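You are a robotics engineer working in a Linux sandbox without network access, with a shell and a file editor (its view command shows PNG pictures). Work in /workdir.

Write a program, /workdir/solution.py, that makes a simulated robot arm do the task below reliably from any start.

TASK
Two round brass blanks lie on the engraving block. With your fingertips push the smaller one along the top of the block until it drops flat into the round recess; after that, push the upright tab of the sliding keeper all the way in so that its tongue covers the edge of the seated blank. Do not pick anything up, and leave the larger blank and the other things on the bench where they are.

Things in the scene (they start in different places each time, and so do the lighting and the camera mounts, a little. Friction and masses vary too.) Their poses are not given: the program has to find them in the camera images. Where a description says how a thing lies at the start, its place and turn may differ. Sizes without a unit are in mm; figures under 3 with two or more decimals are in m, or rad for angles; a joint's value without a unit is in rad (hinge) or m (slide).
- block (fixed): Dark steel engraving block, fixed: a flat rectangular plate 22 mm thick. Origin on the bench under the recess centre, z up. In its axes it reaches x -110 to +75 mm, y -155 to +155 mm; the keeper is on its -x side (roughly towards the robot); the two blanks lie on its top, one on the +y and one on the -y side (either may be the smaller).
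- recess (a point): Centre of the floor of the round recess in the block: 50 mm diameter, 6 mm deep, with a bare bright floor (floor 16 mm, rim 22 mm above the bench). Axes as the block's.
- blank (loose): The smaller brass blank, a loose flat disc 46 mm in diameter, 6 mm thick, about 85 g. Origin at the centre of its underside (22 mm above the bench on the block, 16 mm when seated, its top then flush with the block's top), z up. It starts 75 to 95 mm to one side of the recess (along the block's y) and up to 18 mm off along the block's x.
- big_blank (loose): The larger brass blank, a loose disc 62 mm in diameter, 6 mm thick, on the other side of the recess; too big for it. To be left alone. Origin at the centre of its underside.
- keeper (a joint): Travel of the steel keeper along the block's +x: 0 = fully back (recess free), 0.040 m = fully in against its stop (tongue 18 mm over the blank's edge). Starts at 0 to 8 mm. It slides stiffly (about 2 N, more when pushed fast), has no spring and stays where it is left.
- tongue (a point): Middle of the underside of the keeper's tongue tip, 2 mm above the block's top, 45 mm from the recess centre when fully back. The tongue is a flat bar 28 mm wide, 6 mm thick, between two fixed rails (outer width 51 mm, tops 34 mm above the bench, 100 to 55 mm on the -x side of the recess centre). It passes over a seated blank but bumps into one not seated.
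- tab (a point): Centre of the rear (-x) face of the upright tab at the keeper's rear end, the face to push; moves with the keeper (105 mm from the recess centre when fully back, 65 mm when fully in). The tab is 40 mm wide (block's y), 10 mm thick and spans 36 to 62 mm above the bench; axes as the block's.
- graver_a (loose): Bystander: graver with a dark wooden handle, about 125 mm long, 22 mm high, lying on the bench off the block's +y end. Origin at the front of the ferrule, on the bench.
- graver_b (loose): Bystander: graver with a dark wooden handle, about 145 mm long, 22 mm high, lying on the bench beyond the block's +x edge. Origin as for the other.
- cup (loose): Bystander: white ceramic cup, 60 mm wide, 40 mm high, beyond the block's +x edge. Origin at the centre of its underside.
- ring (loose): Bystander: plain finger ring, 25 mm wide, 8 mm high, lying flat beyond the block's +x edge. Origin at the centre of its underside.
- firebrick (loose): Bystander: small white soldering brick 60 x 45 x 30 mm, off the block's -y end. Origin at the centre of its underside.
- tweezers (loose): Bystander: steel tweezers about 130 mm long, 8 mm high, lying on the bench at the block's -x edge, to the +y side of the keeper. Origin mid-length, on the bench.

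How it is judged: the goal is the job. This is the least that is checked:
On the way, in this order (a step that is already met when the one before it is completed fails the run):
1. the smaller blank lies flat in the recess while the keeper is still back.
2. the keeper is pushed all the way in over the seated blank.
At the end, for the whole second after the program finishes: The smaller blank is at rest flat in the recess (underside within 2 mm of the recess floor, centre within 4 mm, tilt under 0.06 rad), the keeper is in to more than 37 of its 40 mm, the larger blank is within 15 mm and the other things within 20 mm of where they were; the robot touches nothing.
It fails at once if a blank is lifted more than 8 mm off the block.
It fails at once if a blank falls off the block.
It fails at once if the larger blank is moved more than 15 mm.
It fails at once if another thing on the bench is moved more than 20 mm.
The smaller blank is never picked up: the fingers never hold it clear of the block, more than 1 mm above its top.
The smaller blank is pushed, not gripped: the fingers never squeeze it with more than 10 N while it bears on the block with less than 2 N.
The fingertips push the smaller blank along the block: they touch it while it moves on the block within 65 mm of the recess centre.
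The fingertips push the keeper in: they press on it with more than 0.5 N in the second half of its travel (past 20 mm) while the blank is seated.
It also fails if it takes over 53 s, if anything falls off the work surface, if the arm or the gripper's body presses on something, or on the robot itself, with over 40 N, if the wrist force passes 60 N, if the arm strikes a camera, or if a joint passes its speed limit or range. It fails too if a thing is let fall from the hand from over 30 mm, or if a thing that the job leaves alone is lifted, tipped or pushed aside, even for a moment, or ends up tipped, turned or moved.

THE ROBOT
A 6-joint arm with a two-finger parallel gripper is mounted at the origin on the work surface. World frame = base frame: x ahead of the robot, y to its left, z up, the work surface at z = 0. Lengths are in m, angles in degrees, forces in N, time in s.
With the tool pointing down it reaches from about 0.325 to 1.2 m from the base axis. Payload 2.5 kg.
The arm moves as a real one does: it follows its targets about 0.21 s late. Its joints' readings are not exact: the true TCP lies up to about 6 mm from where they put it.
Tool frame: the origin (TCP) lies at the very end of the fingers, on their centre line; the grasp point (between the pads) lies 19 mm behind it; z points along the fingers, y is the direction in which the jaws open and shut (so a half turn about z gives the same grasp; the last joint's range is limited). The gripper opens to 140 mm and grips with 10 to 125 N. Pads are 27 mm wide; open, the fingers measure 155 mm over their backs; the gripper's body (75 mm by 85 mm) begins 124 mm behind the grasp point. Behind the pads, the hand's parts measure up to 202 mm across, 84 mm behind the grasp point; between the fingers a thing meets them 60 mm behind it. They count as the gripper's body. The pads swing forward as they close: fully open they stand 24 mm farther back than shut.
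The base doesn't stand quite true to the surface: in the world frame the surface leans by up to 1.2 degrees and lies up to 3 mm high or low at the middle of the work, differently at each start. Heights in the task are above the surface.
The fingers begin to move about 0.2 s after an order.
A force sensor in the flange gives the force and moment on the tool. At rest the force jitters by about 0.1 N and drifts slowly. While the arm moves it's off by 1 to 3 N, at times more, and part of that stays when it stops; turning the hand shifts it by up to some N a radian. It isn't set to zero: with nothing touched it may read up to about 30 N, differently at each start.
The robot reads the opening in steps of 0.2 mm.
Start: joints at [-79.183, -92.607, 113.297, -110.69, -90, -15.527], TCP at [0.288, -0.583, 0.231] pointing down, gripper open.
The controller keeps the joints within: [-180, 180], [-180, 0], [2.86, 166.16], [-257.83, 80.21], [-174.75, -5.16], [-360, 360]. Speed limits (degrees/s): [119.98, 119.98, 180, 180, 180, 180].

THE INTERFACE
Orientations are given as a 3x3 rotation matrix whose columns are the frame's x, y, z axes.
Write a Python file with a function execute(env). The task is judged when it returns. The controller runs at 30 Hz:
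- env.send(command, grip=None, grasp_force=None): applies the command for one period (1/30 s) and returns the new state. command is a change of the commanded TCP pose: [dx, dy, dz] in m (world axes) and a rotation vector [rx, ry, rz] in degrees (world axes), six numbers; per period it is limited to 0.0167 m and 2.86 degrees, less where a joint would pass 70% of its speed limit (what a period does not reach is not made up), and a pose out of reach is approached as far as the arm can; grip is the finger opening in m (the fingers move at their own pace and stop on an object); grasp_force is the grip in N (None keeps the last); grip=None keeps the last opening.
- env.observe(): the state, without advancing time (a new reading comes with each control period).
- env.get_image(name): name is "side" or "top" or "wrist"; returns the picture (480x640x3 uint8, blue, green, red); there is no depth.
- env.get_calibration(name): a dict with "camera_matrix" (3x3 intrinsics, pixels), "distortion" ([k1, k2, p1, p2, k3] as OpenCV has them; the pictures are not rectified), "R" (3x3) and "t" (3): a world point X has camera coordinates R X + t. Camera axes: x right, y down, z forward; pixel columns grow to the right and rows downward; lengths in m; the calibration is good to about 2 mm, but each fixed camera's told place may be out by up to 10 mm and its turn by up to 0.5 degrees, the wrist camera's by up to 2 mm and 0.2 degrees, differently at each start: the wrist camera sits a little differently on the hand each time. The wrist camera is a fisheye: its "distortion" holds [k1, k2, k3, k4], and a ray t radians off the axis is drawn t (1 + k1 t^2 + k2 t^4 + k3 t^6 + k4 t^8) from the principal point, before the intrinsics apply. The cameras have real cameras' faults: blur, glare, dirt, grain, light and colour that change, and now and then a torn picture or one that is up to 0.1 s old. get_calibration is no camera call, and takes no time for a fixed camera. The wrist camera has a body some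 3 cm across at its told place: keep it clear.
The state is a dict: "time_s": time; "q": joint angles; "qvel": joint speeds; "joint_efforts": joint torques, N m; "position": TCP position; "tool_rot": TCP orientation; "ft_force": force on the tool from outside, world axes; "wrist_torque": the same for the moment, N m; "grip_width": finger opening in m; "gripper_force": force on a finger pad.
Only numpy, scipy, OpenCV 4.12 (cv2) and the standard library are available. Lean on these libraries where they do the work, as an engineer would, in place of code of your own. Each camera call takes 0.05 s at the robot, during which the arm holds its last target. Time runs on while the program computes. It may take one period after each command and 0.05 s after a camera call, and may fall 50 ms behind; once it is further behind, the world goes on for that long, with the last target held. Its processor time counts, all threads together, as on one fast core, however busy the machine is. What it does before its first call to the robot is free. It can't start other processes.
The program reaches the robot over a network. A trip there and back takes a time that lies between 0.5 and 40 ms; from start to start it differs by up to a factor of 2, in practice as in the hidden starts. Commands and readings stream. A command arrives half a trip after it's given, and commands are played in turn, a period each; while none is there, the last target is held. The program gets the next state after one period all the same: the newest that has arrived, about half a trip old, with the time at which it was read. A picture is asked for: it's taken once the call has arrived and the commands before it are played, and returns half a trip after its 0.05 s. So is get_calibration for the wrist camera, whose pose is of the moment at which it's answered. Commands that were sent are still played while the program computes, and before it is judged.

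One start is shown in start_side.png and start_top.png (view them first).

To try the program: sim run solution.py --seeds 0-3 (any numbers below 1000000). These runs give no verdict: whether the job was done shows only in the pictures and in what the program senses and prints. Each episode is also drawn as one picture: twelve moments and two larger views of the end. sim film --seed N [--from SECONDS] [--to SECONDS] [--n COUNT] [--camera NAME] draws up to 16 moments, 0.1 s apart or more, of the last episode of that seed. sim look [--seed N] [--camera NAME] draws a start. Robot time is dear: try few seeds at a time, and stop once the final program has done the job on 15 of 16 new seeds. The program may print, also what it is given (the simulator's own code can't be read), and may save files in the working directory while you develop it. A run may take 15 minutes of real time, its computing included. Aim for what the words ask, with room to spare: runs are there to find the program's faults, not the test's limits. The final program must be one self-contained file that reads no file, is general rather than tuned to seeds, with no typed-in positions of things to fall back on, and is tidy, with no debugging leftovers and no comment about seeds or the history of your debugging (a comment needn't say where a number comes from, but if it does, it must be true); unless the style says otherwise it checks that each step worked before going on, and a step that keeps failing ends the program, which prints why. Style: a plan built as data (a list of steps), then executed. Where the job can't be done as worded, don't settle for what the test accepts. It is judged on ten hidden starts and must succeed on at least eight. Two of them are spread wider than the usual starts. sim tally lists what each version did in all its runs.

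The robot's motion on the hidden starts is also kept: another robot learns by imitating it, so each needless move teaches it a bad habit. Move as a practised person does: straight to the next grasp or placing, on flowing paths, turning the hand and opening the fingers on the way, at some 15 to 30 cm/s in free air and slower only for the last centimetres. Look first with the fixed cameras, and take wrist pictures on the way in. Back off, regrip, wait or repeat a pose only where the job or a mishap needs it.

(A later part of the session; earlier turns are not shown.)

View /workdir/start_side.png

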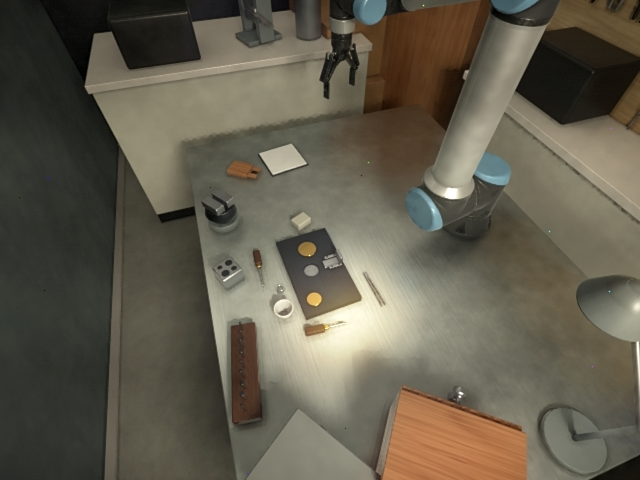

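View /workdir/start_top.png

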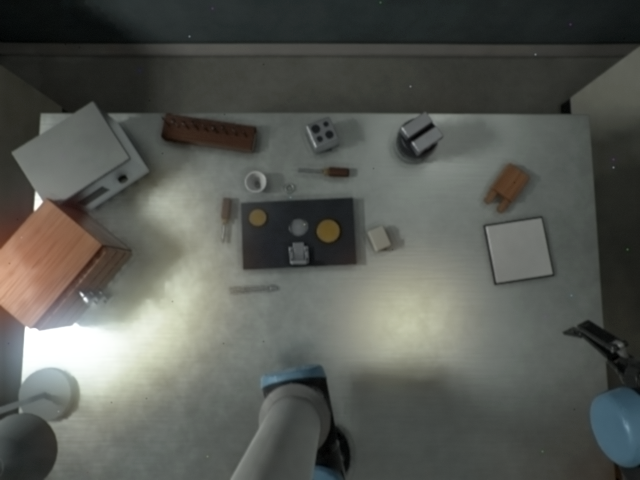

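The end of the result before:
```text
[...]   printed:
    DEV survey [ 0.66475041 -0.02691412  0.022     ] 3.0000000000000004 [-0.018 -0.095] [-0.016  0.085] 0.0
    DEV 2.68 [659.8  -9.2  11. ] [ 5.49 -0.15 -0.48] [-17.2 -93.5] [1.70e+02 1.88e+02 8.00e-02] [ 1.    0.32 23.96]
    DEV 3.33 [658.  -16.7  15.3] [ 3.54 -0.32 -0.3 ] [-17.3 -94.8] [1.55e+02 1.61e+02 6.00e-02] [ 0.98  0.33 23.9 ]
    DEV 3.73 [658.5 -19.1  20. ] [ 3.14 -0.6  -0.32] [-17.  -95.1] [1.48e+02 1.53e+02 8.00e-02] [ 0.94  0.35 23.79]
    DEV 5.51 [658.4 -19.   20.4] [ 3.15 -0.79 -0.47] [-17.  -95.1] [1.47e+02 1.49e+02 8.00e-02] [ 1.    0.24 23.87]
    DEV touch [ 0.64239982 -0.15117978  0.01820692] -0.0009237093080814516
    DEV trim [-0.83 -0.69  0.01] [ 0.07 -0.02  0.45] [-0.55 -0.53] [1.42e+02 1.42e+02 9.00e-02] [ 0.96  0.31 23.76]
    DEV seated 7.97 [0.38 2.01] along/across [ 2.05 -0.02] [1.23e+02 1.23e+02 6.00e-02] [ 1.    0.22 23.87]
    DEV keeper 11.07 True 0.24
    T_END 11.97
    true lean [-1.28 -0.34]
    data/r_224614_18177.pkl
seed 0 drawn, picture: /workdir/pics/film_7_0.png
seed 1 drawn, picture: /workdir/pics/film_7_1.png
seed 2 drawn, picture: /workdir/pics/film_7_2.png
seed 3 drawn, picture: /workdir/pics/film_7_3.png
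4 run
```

View /workdir/pics/film_7_0.png

```bash
cd /workdir; cat > crops.py <<'E'
import pickle,sys,cv2,numpy as np
rows=[]
for f in sys.argv[1:]:
    D=pickle.load(open(f,'rb')); P=[p for p in D['pics'] if p[0]=='wrist'][-4:]
    rows.append(np.hstack([cv2.resize((255*(p[1][y:y+115,275:390]/255.)**0.7).astype(np.uint8),None,fx=4,fy=4,interpolation=cv2.INTER_CUBIC) for p,y in zip(P,(130,150,150,90))]))
cv2.imwrite('m.png',np.vstack(rows))
E
python crops.py data/r_224617_73098.pkl data/r_224614_183245.pkl data/r_224614_2395.pkl data/r_224614_18177.pkl
python -c "
import pickle,numpy as np
np.set_printoptions(precision=1,suppress=True,linewidth=170)
for f in ['data/r_224614_2395.pkl']:
  D=pickle.load(open(f,'rb')); R,o=D['block']
  for n,im,a,b in D['pics']: print(n,a['time_s'],b['time_s'],(b['position']-a['position'])*1e3)
  for c,s in D['log'][:D['n']]:
    if s['time_s']>4.8: print('%.2f'%s['time_s'],(c[:3]+D['s0']['position']-o)@R*1e3,(s['position']-o)@R*1e3,(s['ft_force']-D['s0']['ft_force'])@R,round(s['grip_width']*1e3,1),round(s['gripper_force'],1))
"
```

View /workdir/m.png

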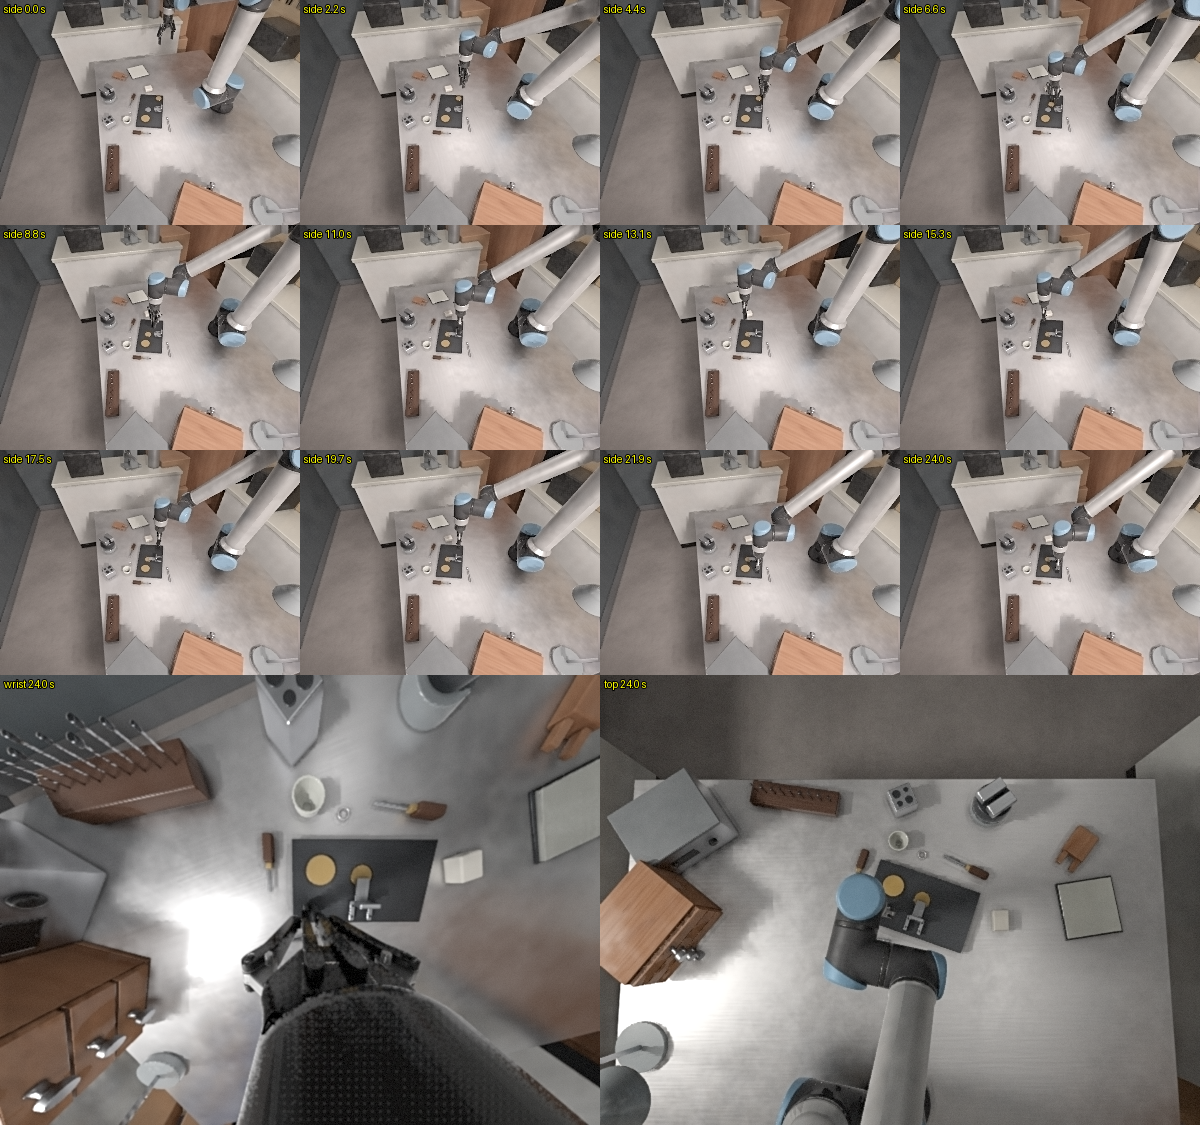

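```text
top 0.0417 0.125 [-0. -0.  0.]
wrist 2.5333 2.6167 [ 4.7  9.3 -8.6]
wrist 3.0833 3.1583 [-1.7  0.6 -4.8]
wrist 3.4583 3.5417 [-1.2 -0.3 -3.6]
wrist 5.1417 5.225 [-0.2  0.1  0.4]
wrist 6.1583 6.2333 [2.5 4.6 0.1]
wrist 7.5 7.5833 [0.2 0.4 0. ]
wrist 11.9833 12.0667 [-0.2  0.1  1. ]
4.81 [ -24.3 -122.5    0.4] [ -24.3 -122.5    1.8] [-1.5  2.4 -0. ] 31.0 0.0
4.84 [ -24.3 -122.5    0.2] [ -24.3 -122.5    1.6] [-1.6  2.3  0.5] 31.0 0.0
4.88 [ -24.3 -122.5   -0. ] [ -24.3 -122.5    1.4] [-1.1  1.6  0.5] 31.0 0.0
4.91 [ -24.3 -122.5   -0.2] [ -24.3 -122.5    1.2] [-1.6  1.8  0.3] 31.0 0.0
4.94 [ -24.4 -122.5   -0.4] [ -24.3 -122.5    1. ] [-1.6  1.6  0.7] 31.0 0.0
4.97 [ -24.4 -122.5   -0.6] [ -24.3 -122.5    0.8] [-1.9  1.5  0.2] 31.0 0.0
5.01 [ -24.4 -122.5   -0.8] [ -24.3 -122.5    0.6] [-1.7  1.8 -0. ] 31.0 0.0
5.04 [ -24.4 -122.5   -1. ] [ -24.3 -122.5    0.4] [-2.4  1.9  0.9] 31.0 0.6
5.08 [ -24.4 -122.5   -1.2] [ -24.3 -122.5    0.3] [-5.1  2.5 10.1] 31.0 4.9
5.11 [ -24.2 -122.4    4.7] [ -24.2 -122.5    0.2] [-8.3  2.7 17.4] 31.0 8.7
5.14 [ -24.1 -122.5    2.4] [ -24.1 -122.6    0.2] [-11.8   3.3  25.4] 31.0 12.3
5.26 [ -24.1 -122.2    2.4] [ -24.3 -122.5    0.9] [-2.1  1.5  0.2] 31.0 0.0
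5.29 [ -24.  -121.6    2.4] [ -24.2 -122.5    1.2] [-2.5  1.9  0.2] 31.0 0.0
5.33 [ -23.9 -120.7    2.4] [ -24.2 -122.5    1.5] [-2.2  1.5  0.4] 31.0 0.0
5.36 [ -23.6 -119.6    2.4] [ -24.2 -122.4    1.8] [-2.7  1.4  0.5] 31.0 0.0
5.39 [ -23.4 -118.1    2.4] [ -24.1 -122.3    1.9] [-2.9  1.3  0.3] 31.0 0.0
5.42 [ -23.1 -116.4    2.4] [ -24.1 -122.1    2.1] [-2.9  1.7  0.5] 31.0 0.0
5.46 [ -22.7 -114.3    2.4] [ -24.  -121.7    2.2] [-2.6  1.3 -0.1] 31.0 0.0
5.49 [ -22.2 -112.     2.5] [ -23.9 -121.1    2.2] [-2.9  1.3  0.4] 31.0 0.0
5.53 [ -21.8 -109.7    2.5] [ -23.8 -120.3    2.3] [-3.5  1.1 -0.3] 31.0 0.0
5.56 [ -21.3 -107.4    2.5] [ -23.6 -119.3    2.3] [-3.3  1.3  0.8] 31.0 0.0
5.59 [ -20.9 -105.2    2.5] [ -23.3 -118.     2.4] [-3.1  1.5 -0.3] 31.0 0.0
5.62 [ -20.4 -102.9    2.5] [ -23.1 -116.5    2.4] [-2.3  0.9  0.4] 31.0 0.0
5.66 [ -20.  -100.6    2.5] [ -22.7 -114.8    2.4] [-2.3  1.  -0.3] 31.0 0.1
5.69 [-19.5 -98.3   2.5] [ -22.4 -113.     2.4] [-2.2  1.5  0. ] 31.0 0.0
5.72 [-19.  -96.    2.5] [ -22.  -111.1    2.4] [-1.8  0.8  0.5] 31.0 0.1
5.76 [-18.6 -93.7   2.5] [ -21.6 -109.     2.4] [-2.1  0.8  0.5] 31.0 0.1
5.79 [-18.1 -91.4   2.5] [ -21.2 -106.9    2.4] [-2.7  1.7 -0.3] 31.0 0.1
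5.83 [-17.7 -89.1   2.5] [ -20.7 -104.8    2.5] [-2.4  0.7  0.6] 31.0 0.1
5.86 [-17.2 -86.9   2.5] [ -20.3 -102.6    2.5] [-2.3  0.4 -0.1] 31.0 0.1
5.89 [-16.8 -84.6   2.5] [ -19.9 -100.4    2.5] [-2.2  1.1  0.1] 31.0 0.1
5.92 [-16.3 -82.3   2.5] [-19.4 -98.1   2.5] [-3.2  0.3  0.3] 31.0 0.1
5.96 [-15.9 -80.    2.5] [-19.  -95.9   2.5] [-2.9  1.4 -0.3] 31.0 0.1
5.99 [-15.4 -77.7   2.5] [-18.5 -93.6   2.5] [-2.6  1.2 -0.2] 31.0 0.1
6.03 [-14.9 -75.4   2.5] [-18.1 -91.4   2.4] [-2.   1.7 -0. ] 31.0 0.1
6.06 [-14.5 -73.1   2.5] [-17.6 -89.1   2.4] [-2.4  0.9  0.1] 31.0 0.1
6.09 [-14.  -70.8   2.5] [-17.2 -86.8   2.5] [-2.7  1.5 -0.3] 31.0 0.1
6.12 [-13.6 -68.6   2.5] [-16.7 -84.5   2.5] [-2.3  0.9  0.2] 31.0 0.1
6.16 [-13.1 -66.3   2.5] [-16.3 -82.3   2.5] [-2.3  1.5 -0. ] 31.0 0.1
6.27 [-12.7 -64.    2.5] [-14.8 -74.9   2.5] [-1.6  0.4 -0.6] 31.0 0.1
6.30 [-12.2 -61.8   2.5] [-14.4 -72.9   2.5] [-0.9  1.  -0.6] 31.0 0.1
6.33 [-11.8 -59.6   2.5] [-14.1 -71.3   2.5] [-1.6  1.3 -0.7] 31.0 0.1
6.37 [-11.4 -57.4   2.5] [-13.8 -69.8   2.5] [-2.7  1.5 -0.5] 31.0 0.1
6.40 [-11.  -55.4   2.5] [-13.5 -68.2   2.5] [-2.8  0.8 -0.1] 31.0 0.1
6.43 [-10.6 -53.4   2.5] [-13.2 -66.6   2.5] [-2.5  0.9 -0.1] 31.0 0.1
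6.47 [-10.3 -51.5   2.5] [-12.8 -64.8   2.4] [-3.1  1.2 -0.3] 31.0 0.1
6.50 [ -9.9 -49.7   2.5] [-12.5 -63.    2.5] [-2.8  0.2 -0.6] 31.0 0.1
6.53 [ -9.6 -48.    2.5] [-12.1 -61.1   2.5] [-1.1  1.1  0.1] 31.0 0.1
6.57 [ -9.3 -46.4   2.5] [-11.7 -59.2   2.5] [-2.2  1.5 -0.7] 31.0 0.1
6.60 [ -9.  -45.    2.5] [-11.3 -57.3   2.5] [-3.   0.5 -0.5] 31.0 0.1
6.63 [ -8.7 -43.6   2.5] [-11.  -55.4   2.5] [-2.9  0.9 -0. ] 31.0 0.1
6.67 [ -8.5 -42.3   2.5] [-10.6 -53.6   2.5] [-2.6  0.8 -0.8] 31.0 0.1
6.70 [ -8.2 -41.2   2.5] [-10.3 -51.8   2.5] [-1.6  1.2 -0.9] 31.0 0.1
6.73 [ -8.  -40.1   2.5] [-10.  -50.1   2.5] [-1.5  1.6 -0.8] 31.0 0.1
6.77 [ -7.8 -39.1   2.5] [ -9.6 -48.5   2.5] [-1.1  1.8 -0.7] 31.0 0.1
6.80 [ -7.6 -38.1   2.5] [ -9.4 -47.    2.5] [-1.4  1.6 -0.6] 31.0 0.1
6.83 [ -7.4 -37.2   2.5] [ -9.1 -45.5   2.5] [-2.2  1.2  0.4] 31.0 0.1
6.87 [ -7.3 -36.4   2.5] [ -8.8 -44.2   2.5] [-2.2  1.7  0.6] 31.0 0.1
6.90 [ -7.1 -35.6   2.5] [ -8.5 -42.9   2.5] [-2.7  1.3 -0.2] 31.0 0.1
6.93 [ -7.  -34.9   2.5] [ -8.3 -41.7   2.5] [-2.5  1.4  0.4] 31.0 0.1
6.97 [ -6.8 -34.2   2.5] [ -8.1 -40.6   2.5] [-2.3  1.2  0.3] 31.0 0.1
7.00 [ -6.7 -33.5   2.5] [ -7.9 -39.5   2.5] [-2.1  0.9  0.5] 31.0 0.1
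7.03 [ -6.6 -32.8   2.5] [ -7.7 -38.6   2.5] [-2.9  1.2  0.4] 31.0 0.1
7.07 [ -6.4 -32.2   2.5] [ -7.5 -37.6   2.5] [-2.6  0.7 -0. ] 31.0 0.1
7.10 [ -6.3 -31.5   2.5] [ -7.3 -36.8   2.5] [-2.9  0.8  0.3] 31.0 0.1
7.13 [ -6.2 -30.9   2.5] [ -7.1 -35.9   2.5] [-2.2  1.5  0.4] 31.0 0.1
7.17 [ -6.1 -30.4   2.5] [ -7.  -35.2   2.5] [-2.3  1.5  0.3] 31.0 0.0
7.20 [ -6.  -29.9   2.5] [ -6.9 -34.4   2.5] [-3.3  1.2  0.3] 31.0 0.0
7.23 [ -5.9 -29.6   2.5] [ -6.7 -33.7   2.5] [-3.   0.8  0.2] 31.0 0.0
7.27 [ -5.8 -29.3   2.5] [ -6.6 -33.    2.5] [-3.1  1.2  0.6] 31.0 0.0
7.30 [ -5.8 -29.1   2.5] [ -6.4 -32.4   2.5] [-2.5  1.2  0.2] 31.0 0.0
7.33 [ -5.8 -29.    2.5] [ -6.3 -31.8   2.5] [-2.9  1.7 -0.7] 31.0 0.0
7.37 [ -5.8 -28.9   2.5] [ -6.2 -31.2   2.5] [-3.   2.2 -0. ] 31.0 0.0
7.40 [ -5.8 -28.9   2.5] [ -6.1 -30.7   2.5] [-2.7  2.  -0. ] 31.0 0.0
7.43 [ -5.8 -28.9   2.5] [ -6.1 -30.3   2.5] [-2.2  1.6  0.2] 31.0 0.0
7.47 [ -5.8 -28.9   2.5] [ -6.  -30.    2.5] [-2.7  1.8 -0.2] 31.0 0.0
7.50 [ -5.8 -28.9   2.5] [ -5.9 -29.7   2.5] [-2.8  1.6 -0.2] 31.0 0.0
7.62 [ -5.8 -28.9   2.8] [ -5.8 -29.2   2.5] [-2.5  1.1 -0.1] 31.0 0.0
7.65 [ -5.7 -28.9   3.6] [ -5.8 -29.1   2.5] [-2.9  1.  -0.2] 31.0 0.0
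7.68 [ -5.7 -28.9   4.7] [ -5.8 -29.1   2.5] [-2.6  0.8 -0.3] 31.0 0.0
7.72 [ -5.7 -28.9   6.2] [ -5.8 -29.    2.5] [-2.5  1.3 -0.7] 31.0 0.0
7.75 [ -5.7 -28.8   8.4] [ -5.8 -29.    2.6] [-2.7  1.2 -0.9] 31.0 0.0
7.78 [ -5.8 -28.8  11.2] [ -5.9 -29.    2.9] [-3.3  1.3 -0.7] 31.0 0.0
7.82 [ -5.9 -28.6  14.7] [ -5.9 -28.9   3.4] [-2.8  1.5 -0.6] 31.0 0.0
7.85 [ -6.4 -28.5  18.8] [ -5.9 -28.9   4.2] [-2.9  1.2 -0.9] 31.0 0.0
7.88 [ -7.1 -28.2  23.1] [ -5.9 -28.9   5.3] [-2.6  0.5 -1. ] 31.0 0.0
7.92 [ -8.1 -27.9  27.6] [ -5.9 -28.9   6.8] [-2.   1.1 -0.9] 31.0 0.0
7.95 [ -9.6 -27.5  32.2] [ -6.  -28.8   8.8] [-2.8  0.7 -0.6] 31.0 0.0
7.98 [-11.6 -27.   36.9] [ -6.2 -28.7  11.3] [-2.   1.3 -0.3] 25.0 0.0
8.02 [-14.2 -26.3  41.3] [ -6.5 -28.6  14.3] [-1.7  1.3 -0.4] 16.9 0.0
8.05 [-17.2 -25.6  45.3] [ -7.  -28.4  17.6] [-2.   2.4  0.2] 10.9 0.0
8.08 [-20.7 -24.7  48.9] [ -7.7 -28.2  21.2] [-2.2  1.8  0. ] 10.2 0.0
8.12 [-24.6 -23.8  52. ] [ -8.7 -27.9  25.1] [-1.4  2.2  0.5] 9.9 0.0
8.15 [-28.9 -22.8  54.7] [-10.  -27.5  29.1] [-0.7  0.5  0.1] 9.9 0.0
8.18 [-33.4 -21.7  57. ] [-11.8 -27.   33.1] [-1.2  0.9  0.6] 9.9 0.0
8.22 [-38.2 -20.6  58.9] [-14.  -26.4  37.1] [-1.7  0.8  0.1] 9.9 0.0
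8.25 [-43.1 -19.5  60.4] [-16.6 -25.7  40.8] [-1.2  2.2  0.4] 9.9 0.0
8.28 [-48.1 -18.3  61.6] [-19.6 -25.   44.4] [-1.4  1.2  0.2] 9.9 0.0
8.32 [-53.2 -17.1  62.5] [-23.  -24.1  47.6] [-0.6  1.4  0.3] 9.9 0.0
8.35 [-58.3 -16.   63.1] [-26.7 -23.2  50.5] [-1.3  2.1  0.7] 9.9 0.0
8.38 [-63.5 -14.8  63.5] [-30.8 -22.3  53.1] [-0.4  2.   0.8] 9.9 0.0
8.42 [-68.7 -13.6  63.7] [-35.1 -21.3  55.2] [ 0.4  1.  -0.2] 9.9 0.0
8.45 [-73.8 -12.5  63.7] [-39.6 -20.2  57.2] [ 0.4  0.9 -0.1] 9.9 0.0
8.48 [-79.  -11.3  63.5] [-44.2 -19.1  58.8] [0.4 1.1 0.3] 9.9 0.0
8.52 [-84.2 -10.2  63.1] [-49.  -18.   60.1] [-1.   0.8  0.5] 9.9 0.0
8.55 [-89.3  -9.   62.5] [-53.9 -16.9  61.1] [-0.5  2.  -0.4] 9.9 0.0
8.58 [-94.4  -7.9  61.7] [-58.9 -15.7  61.8] [-0.5  1.3 -1.4] 9.9 0.0
8.62 [-99.4  -6.8  60.5] [-63.9 -14.6  62.4] [-1.2  0.3 -0.9] 9.9 0.0
8.65 [-104.3   -5.7   59. ] [-69.  -13.5  62.6] [-0.1  1.4  0.4] 9.9 0.0
8.68 [-109.    -4.7   57.1] [-74.1 -12.3  62.7] [-0.1  1.7  0.1] 9.9 0.0
8.72 [-113.5   -3.7   54.8] [-79.2 -11.2  62.5] [ 0.1  1.3 -0.8] 9.9 0.0
8.75 [-117.5   -2.9   52.2] [-84.2 -10.   62. ] [ 0.4  1.5 -1. ] 9.9 0.0
8.78 [-121.    -2.1   49.3] [-89.2  -8.9  61.3] [-0.2  0.9  0.2] 9.9 0.0
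8.82 [-124.1   -1.5   46.2] [-94.1  -7.8  60.3] [-0.4  1.   0.2] 9.9 0.0
8.85 [-126.6   -1.    42.9] [-98.9  -6.8  58.9] [-1.3  1.2  1.2] 9.9 0.0
8.88 [-128.5   -0.6   39.7] [-103.5   -5.8   57.2] [-0.9  1.2 -0.3] 9.9 0.0
8.92 [-130.    -0.4   36.5] [-107.8   -4.9   55.2] [-0.8  1.3  0. ] 9.9 0.0
8.95 [-130.7   -0.2   33.8] [-111.8   -4.    53. ] [-1.8  1.2 -0.2] 9.9 0.0
8.98 [-130.9   -0.1   31.5] [-115.4   -3.2   50.4] [-0.9  0.8  1.1] 9.9 0.0
9.02 [-130.5   -0.    29.6] [-118.6   -2.6   47.8] [-1.9  0.4  0.5] 9.9 0.0
9.05 [-129.8   -0.    28.2] [-121.4   -2.    45. ] [-0.3  0.9  0.7] 9.9 0.0
9.08 [-128.7    0.    27.2] [-123.7   -1.6   42.2] [-0.3  1.  -0.4] 9.9 0.0
9.12 [-127.2    0.    26.6] [-125.4   -1.2   39.6] [-0.5  1.   0.5] 9.9 0.0
9.15 [-125.5    0.    26.3] [-126.8   -0.9   37. ] [ 0.2  0.4 -0.9] 9.9 0.0
9.18 [-123.5    0.    26.3] [-127.4   -0.7   34.9] [-0.5  1.1 -0.8] 9.9 0.0
9.22 [-121.5    0.    26.3] [-127.8   -0.5   33. ] [-0.4  1.1 -1.1] 9.9 0.0
9.25 [-119.5    0.    26.3] [-127.7   -0.4   31.4] [-0.2  1.6 -1. ] 9.9 0.0
9.28 [-117.5    0.    26.3] [-127.2   -0.3   30.1] [-0.1  0.5 -0.4] 9.9 0.0
9.32 [-115.5    0.    26.3] [-126.3   -0.2   29.1] [-1.1  0.8 -0.2] 9.9 0.0
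9.35 [-113.6    0.    26.3] [-125.2   -0.1   28.4] [-0.2  1.7  0.6] 9.9 0.0
9.38 [-111.6    0.    26.3] [-123.8   -0.1   27.8] [-1.6  0.9  0.1] 9.9 0.0
9.42 [-109.6    0.    26.3] [-122.3   -0.1   27.4] [-0.9  0.6 -0.1] 9.9 0.0
9.45 [-107.6    0.    26.3] [-120.6   -0.1   27.1] [-0.5  0.6  0.3] 9.9 0.0
9.48 [-105.6    0.    26.3] [-118.8   -0.    26.9] [-1.1  1.  -0.1] 9.9 0.0
9.52 [-103.6    0.    26.3] [-117.    -0.    26.7] [-0.6  0.2 -0.2] 9.9 0.0
9.55 [-101.6    0.    26.3] [-115.2   -0.    26.6] [-0.6  1.1 -0.1] 9.9 0.0
9.58 [-99.7   0.   26.3] [-113.3   -0.    26.5] [-0.1  1.4 -0.4] 9.9 0.0
9.62 [-97.7   0.   26.3] [-111.3   -0.    26.5] [-0.7  1.1  0.1] 9.9 0.0
9.65 [-95.7   0.   26.3] [-109.5   -0.    26.4] [-2.   0.8  3. ] 9.9 1.2
9.68 [-93.7   0.   26.3] [-107.6    0.    26.4] [-2.2  1.3  2.1] 9.9 1.2
9.72 [-91.7   0.   26.3] [-105.6    0.    26.3] [-1.9  1.3  2.9] 9.9 1.2
9.75 [-89.7   0.   26.3] [-103.7    0.    26.3] [-2.7  1.1  2.3] 9.9 1.2
9.78 [-87.9   0.   26.3] [-101.7    0.    26.3] [-3.3  1.2  1.6] 9.9 1.2
9.82 [-86.4   0.   26.3] [-99.8   0.   26.2] [-3.3  0.9  0.5] 9.9 1.2
9.85 [-85.    0.   26.3] [-97.8   0.   26.2] [-2.7  1.3  0.6] 9.9 1.2
9.88 [-83.9   0.   26.3] [-95.9   0.   26.2] [-2.8  1.4 -0.3] 9.9 1.2
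9.92 [-82.9   0.   26.3] [-94.    0.   26.2] [-2.8  0.6 -0.1] 9.9 1.2
9.95 [-82.2   0.   26.3] [-92.2   0.   26.2] [-2.7  1.8 -0. ] 9.9 1.2
9.98 [-81.8   0.   26.3] [-90.5   0.   26.1] [-2.3  1.3  0. ] 9.9 1.2
10.02 [-81.5   0.   26.3] [-89.    0.   26.1] [-3.1  1.8  0. ] 9.9 1.2
10.05 [-81.3   0.   26.3] [-87.6   0.1  26.1] [-2.3  2.   0.1] 9.9 1.1
10.08 [-81.    0.   26.3] [-86.4   0.   26.1] [-2.2  1.9 -0.6] 9.9 1.1
10.12 [-80.8   0.   26.3] [-85.3   0.1  26.1] [-1.6  1.4 -1.1] 9.9 1.1
10.15 [-80.6   0.   26.3] [-84.4   0.1  26.1] [-2.4  1.4 -0.9] 9.9 1.1
10.18 [-80.3   0.   26.3] [-83.7   0.1  26.1] [-2.5  1.  -0.5] 9.9 1.1
10.22 [-80.1   0.   26.3] [-83.1   0.1  26.1] [-2.2  1.7 -0.2] 9.9 1.1
10.25 [-79.9   0.   26.3] [-82.6   0.1  26.1] [-2.2  1.  -0.7] 9.9 1.1
10.28 [-79.6   0.   26.3] [-82.2   0.1  26.1] [-2.4  1.9 -0.6] 9.9 1.0
10.32 [-79.4   0.   26.3] [-81.8   0.1  26.1] [-2.   1.9 -1.1] 9.9 1.0
10.35 [-79.2   0.   26.3] [-81.4   0.1  26.1] [-2.6  1.9 -0.8] 9.9 1.0
10.38 [-78.9   0.   26.3] [-81.1   0.1  26.1] [-2.7  2.2 -0.4] 9.9 1.0
10.42 [-78.7   0.   26.3] [-80.8   0.1  26.1] [-2.5  1.7 -0.4] 9.9 1.0
10.45 [-78.5   0.   26.3] [-80.6   0.1  26.1] [-2.3  1.8 -0.8] 9.9 1.0
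10.48 [-78.3   0.   26.3] [-80.3   0.1  26.1] [-2.6  1.5 -1.2] 9.9 1.0
10.52 [-78.    0.   26.3] [-80.1   0.1  26. ] [-2.6  1.7 -1. ] 9.9 1.0
10.55 [-77.8   0.   26.3] [-79.8   0.1  26. ] [-2.6  1.7 -0.9] 9.9 1.0
10.58 [-77.6   0.   26.3] [-79.6   0.1  26. ] [-2.   1.2 -1. ] 9.9 1.0
10.62 [-77.3   0.   26.3] [-79.3   0.1  26. ] [-2.5  1.5 -0.9] 9.9 1.0
10.65 [-77.1   0.   26.3] [-79.1   0.1  26. ] [-2.1  2.  -0.9] 9.9 1.0
10.68 [-76.9   0.   26.3] [-78.9   0.1  26. ] [-2.4  2.3 -1.1] 9.9 1.0
10.72 [-76.6   0.   26.3] [-78.6   0.1  26. ] [-1.9  2.7 -1. ] 9.9 1.0
10.75 [-76.4   0.   26.3] [-78.4   0.1  26. ] [-1.9  2.1 -1.3] 9.9 1.0
10.78 [-76.2   0.   26.3] [-78.2   0.1  26. ] [-2.2  2.1 -1. ] 9.9 1.0
10.82 [-75.9   0.   26.3] [-77.9   0.1  26. ] [-1.9  1.5 -1. ] 9.9 1.0
10.85 [-75.7   0.   26.3] [-77.7   0.1  26. ] [-2.1  1.3 -1. ] 9.9 1.0
10.88 [-75.5   0.   26.3] [-77.5   0.1  26. ] [-2.6  1.2 -1.4] 9.9 1.0
10.92 [-75.2   0.   26.3] [-77.3   0.1  26. ] [-2.1  1.3 -1. ] 9.9 1.0
10.95 [-75.    0.   26.3] [-77.    0.1  26. ] [-1.9  1.4 -1.3] 9.9 1.0
10.98 [-74.8   0.   26.3] [-76.8   0.1  26. ] [-1.9  1.5 -1.3] 9.9 1.0
11.02 [-74.5   0.   26.3] [-76.6   0.1  26. ] [-2.9  1.1 -0.7] 9.9 1.6
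11.05 [-74.3   0.   26.3] [-76.5   0.1  26. ] [-6.8  1.7  3.3] 9.9 3.5
11.08 [-74.1   0.   26.3] [-76.4   0.1  25.9] [-10.5   1.4   7.9] 9.9 5.5
11.12 [-79.4   0.1  25.9] [-76.3   0.1  25.9] [-14.6   1.4  12. ] 9.9 7.3
11.15 [-79.8   0.1  26.4] [-76.3   0.1  25.8] [-17.9   1.3  15.4] 9.9 9.2
11.18 [-80.5   0.1  27.3] [-76.3   0.1  25.8] [-18.6   1.3  17.9] 9.9 9.8
11.22 [-81.5   0.2  28.8] [-76.5   0.1  25.9] [-9.7  1.8  9.5] 9.9 5.0
11.25 [-82.6   0.2  30.8] [-76.7   0.1  26. ] [-0.6  1.  -0.4] 9.9 0.0
11.28 [-83.6   0.2  33.5] [-77.2   0.1  26.3] [-0.4  1.4  0.9] 9.9 0.0
11.32 [-84.8   0.3  36.8] [-77.9   0.1  26.6] [-0.1  0.2  0.2] 9.9 0.0
11.35 [-86.    0.3  40.6] [-78.8   0.1  27.3] [-0.1  0.7 -0.9] 9.9 0.0
11.38 [-87.2   0.4  45.1] [-79.8   0.1  28.2] [-0.1  0.1 -1. ] 9.9 0.0
11.42 [-88.1   0.5  49.6] [-80.8   0.1  29.6] [ 0.3  1.3 -0.3] 9.9 0.0
11.45 [-88.7   0.5  54.4] [-81.9   0.2  31.5] [-0.3  0.6 -0.9] 9.9 0.0
11.48 [-89.1   0.6  59.1] [-83.    0.2  33.8] [ 0.3  0.7 -1.1] 9.9 0.0
11.52 [-89.4   0.6  63.3] [-84.    0.2  36.6] [ 0.2  1.3 -1.8] 9.9 0.0
11.55 [-89.7   0.7  66.9] [-85.    0.3  39.9] [-0.5  1.  -0.3] 9.9 0.0
11.58 [-90.    0.7  69.9] [-85.9   0.3  43.4] [ 0.3  1.2 -2.1] 9.9 0.0
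11.62 [-90.1   0.8  72.3] [-86.6   0.4  47.3] [-0.2  1.6 -0.8] 9.9 0.0
11.65 [-90.3   0.8  74.1] [-87.2   0.5  51.2] [ 0.2  0.2 -0.3] 9.9 0.0
11.68 [-90.4   0.8  75.3] [-87.7   0.5  55. ] [-0.1  0.6 -0.2] 9.9 0.0
11.72 [-90.4   0.8  75.9] [-88.2   0.6  58.7] [0.4 1.8 0.5] 9.9 0.0
11.75 [-90.4   0.8  75.9] [-88.6   0.6  62. ] [0.6 1.5 0.9] 9.9 0.0
11.78 [-90.4   0.8  75.9] [-88.9   0.7  65. ] [0.4 0.9 1.1] 9.9 0.0
11.82 [-90.4   0.8  75.9] [-89.2   0.7  67.5] [0.  0.8 0.9] 9.9 0.0
11.85 [-90.4   0.8  75.9] [-89.4   0.7  69.6] [0.4 0.9 0.6] 9.9 0.0
11.88 [-90.4   0.8  75.9] [-89.6   0.8  71.2] [0.1 0.5 0.3] 9.9 0.0
11.92 [-90.4   0.8  75.9] [-89.8   0.8  72.5] [-0.1  0.8  0.8] 9.9 0.0
11.95 [-90.4   0.8  75.9] [-89.9   0.8  73.4] [0.1 1.  1. ] 9.9 0.0
11.98 [-90.4   0.8  75.9] [-90.    0.8  74.1] [-0.2  1.2  0.6] 9.9 0.0
```

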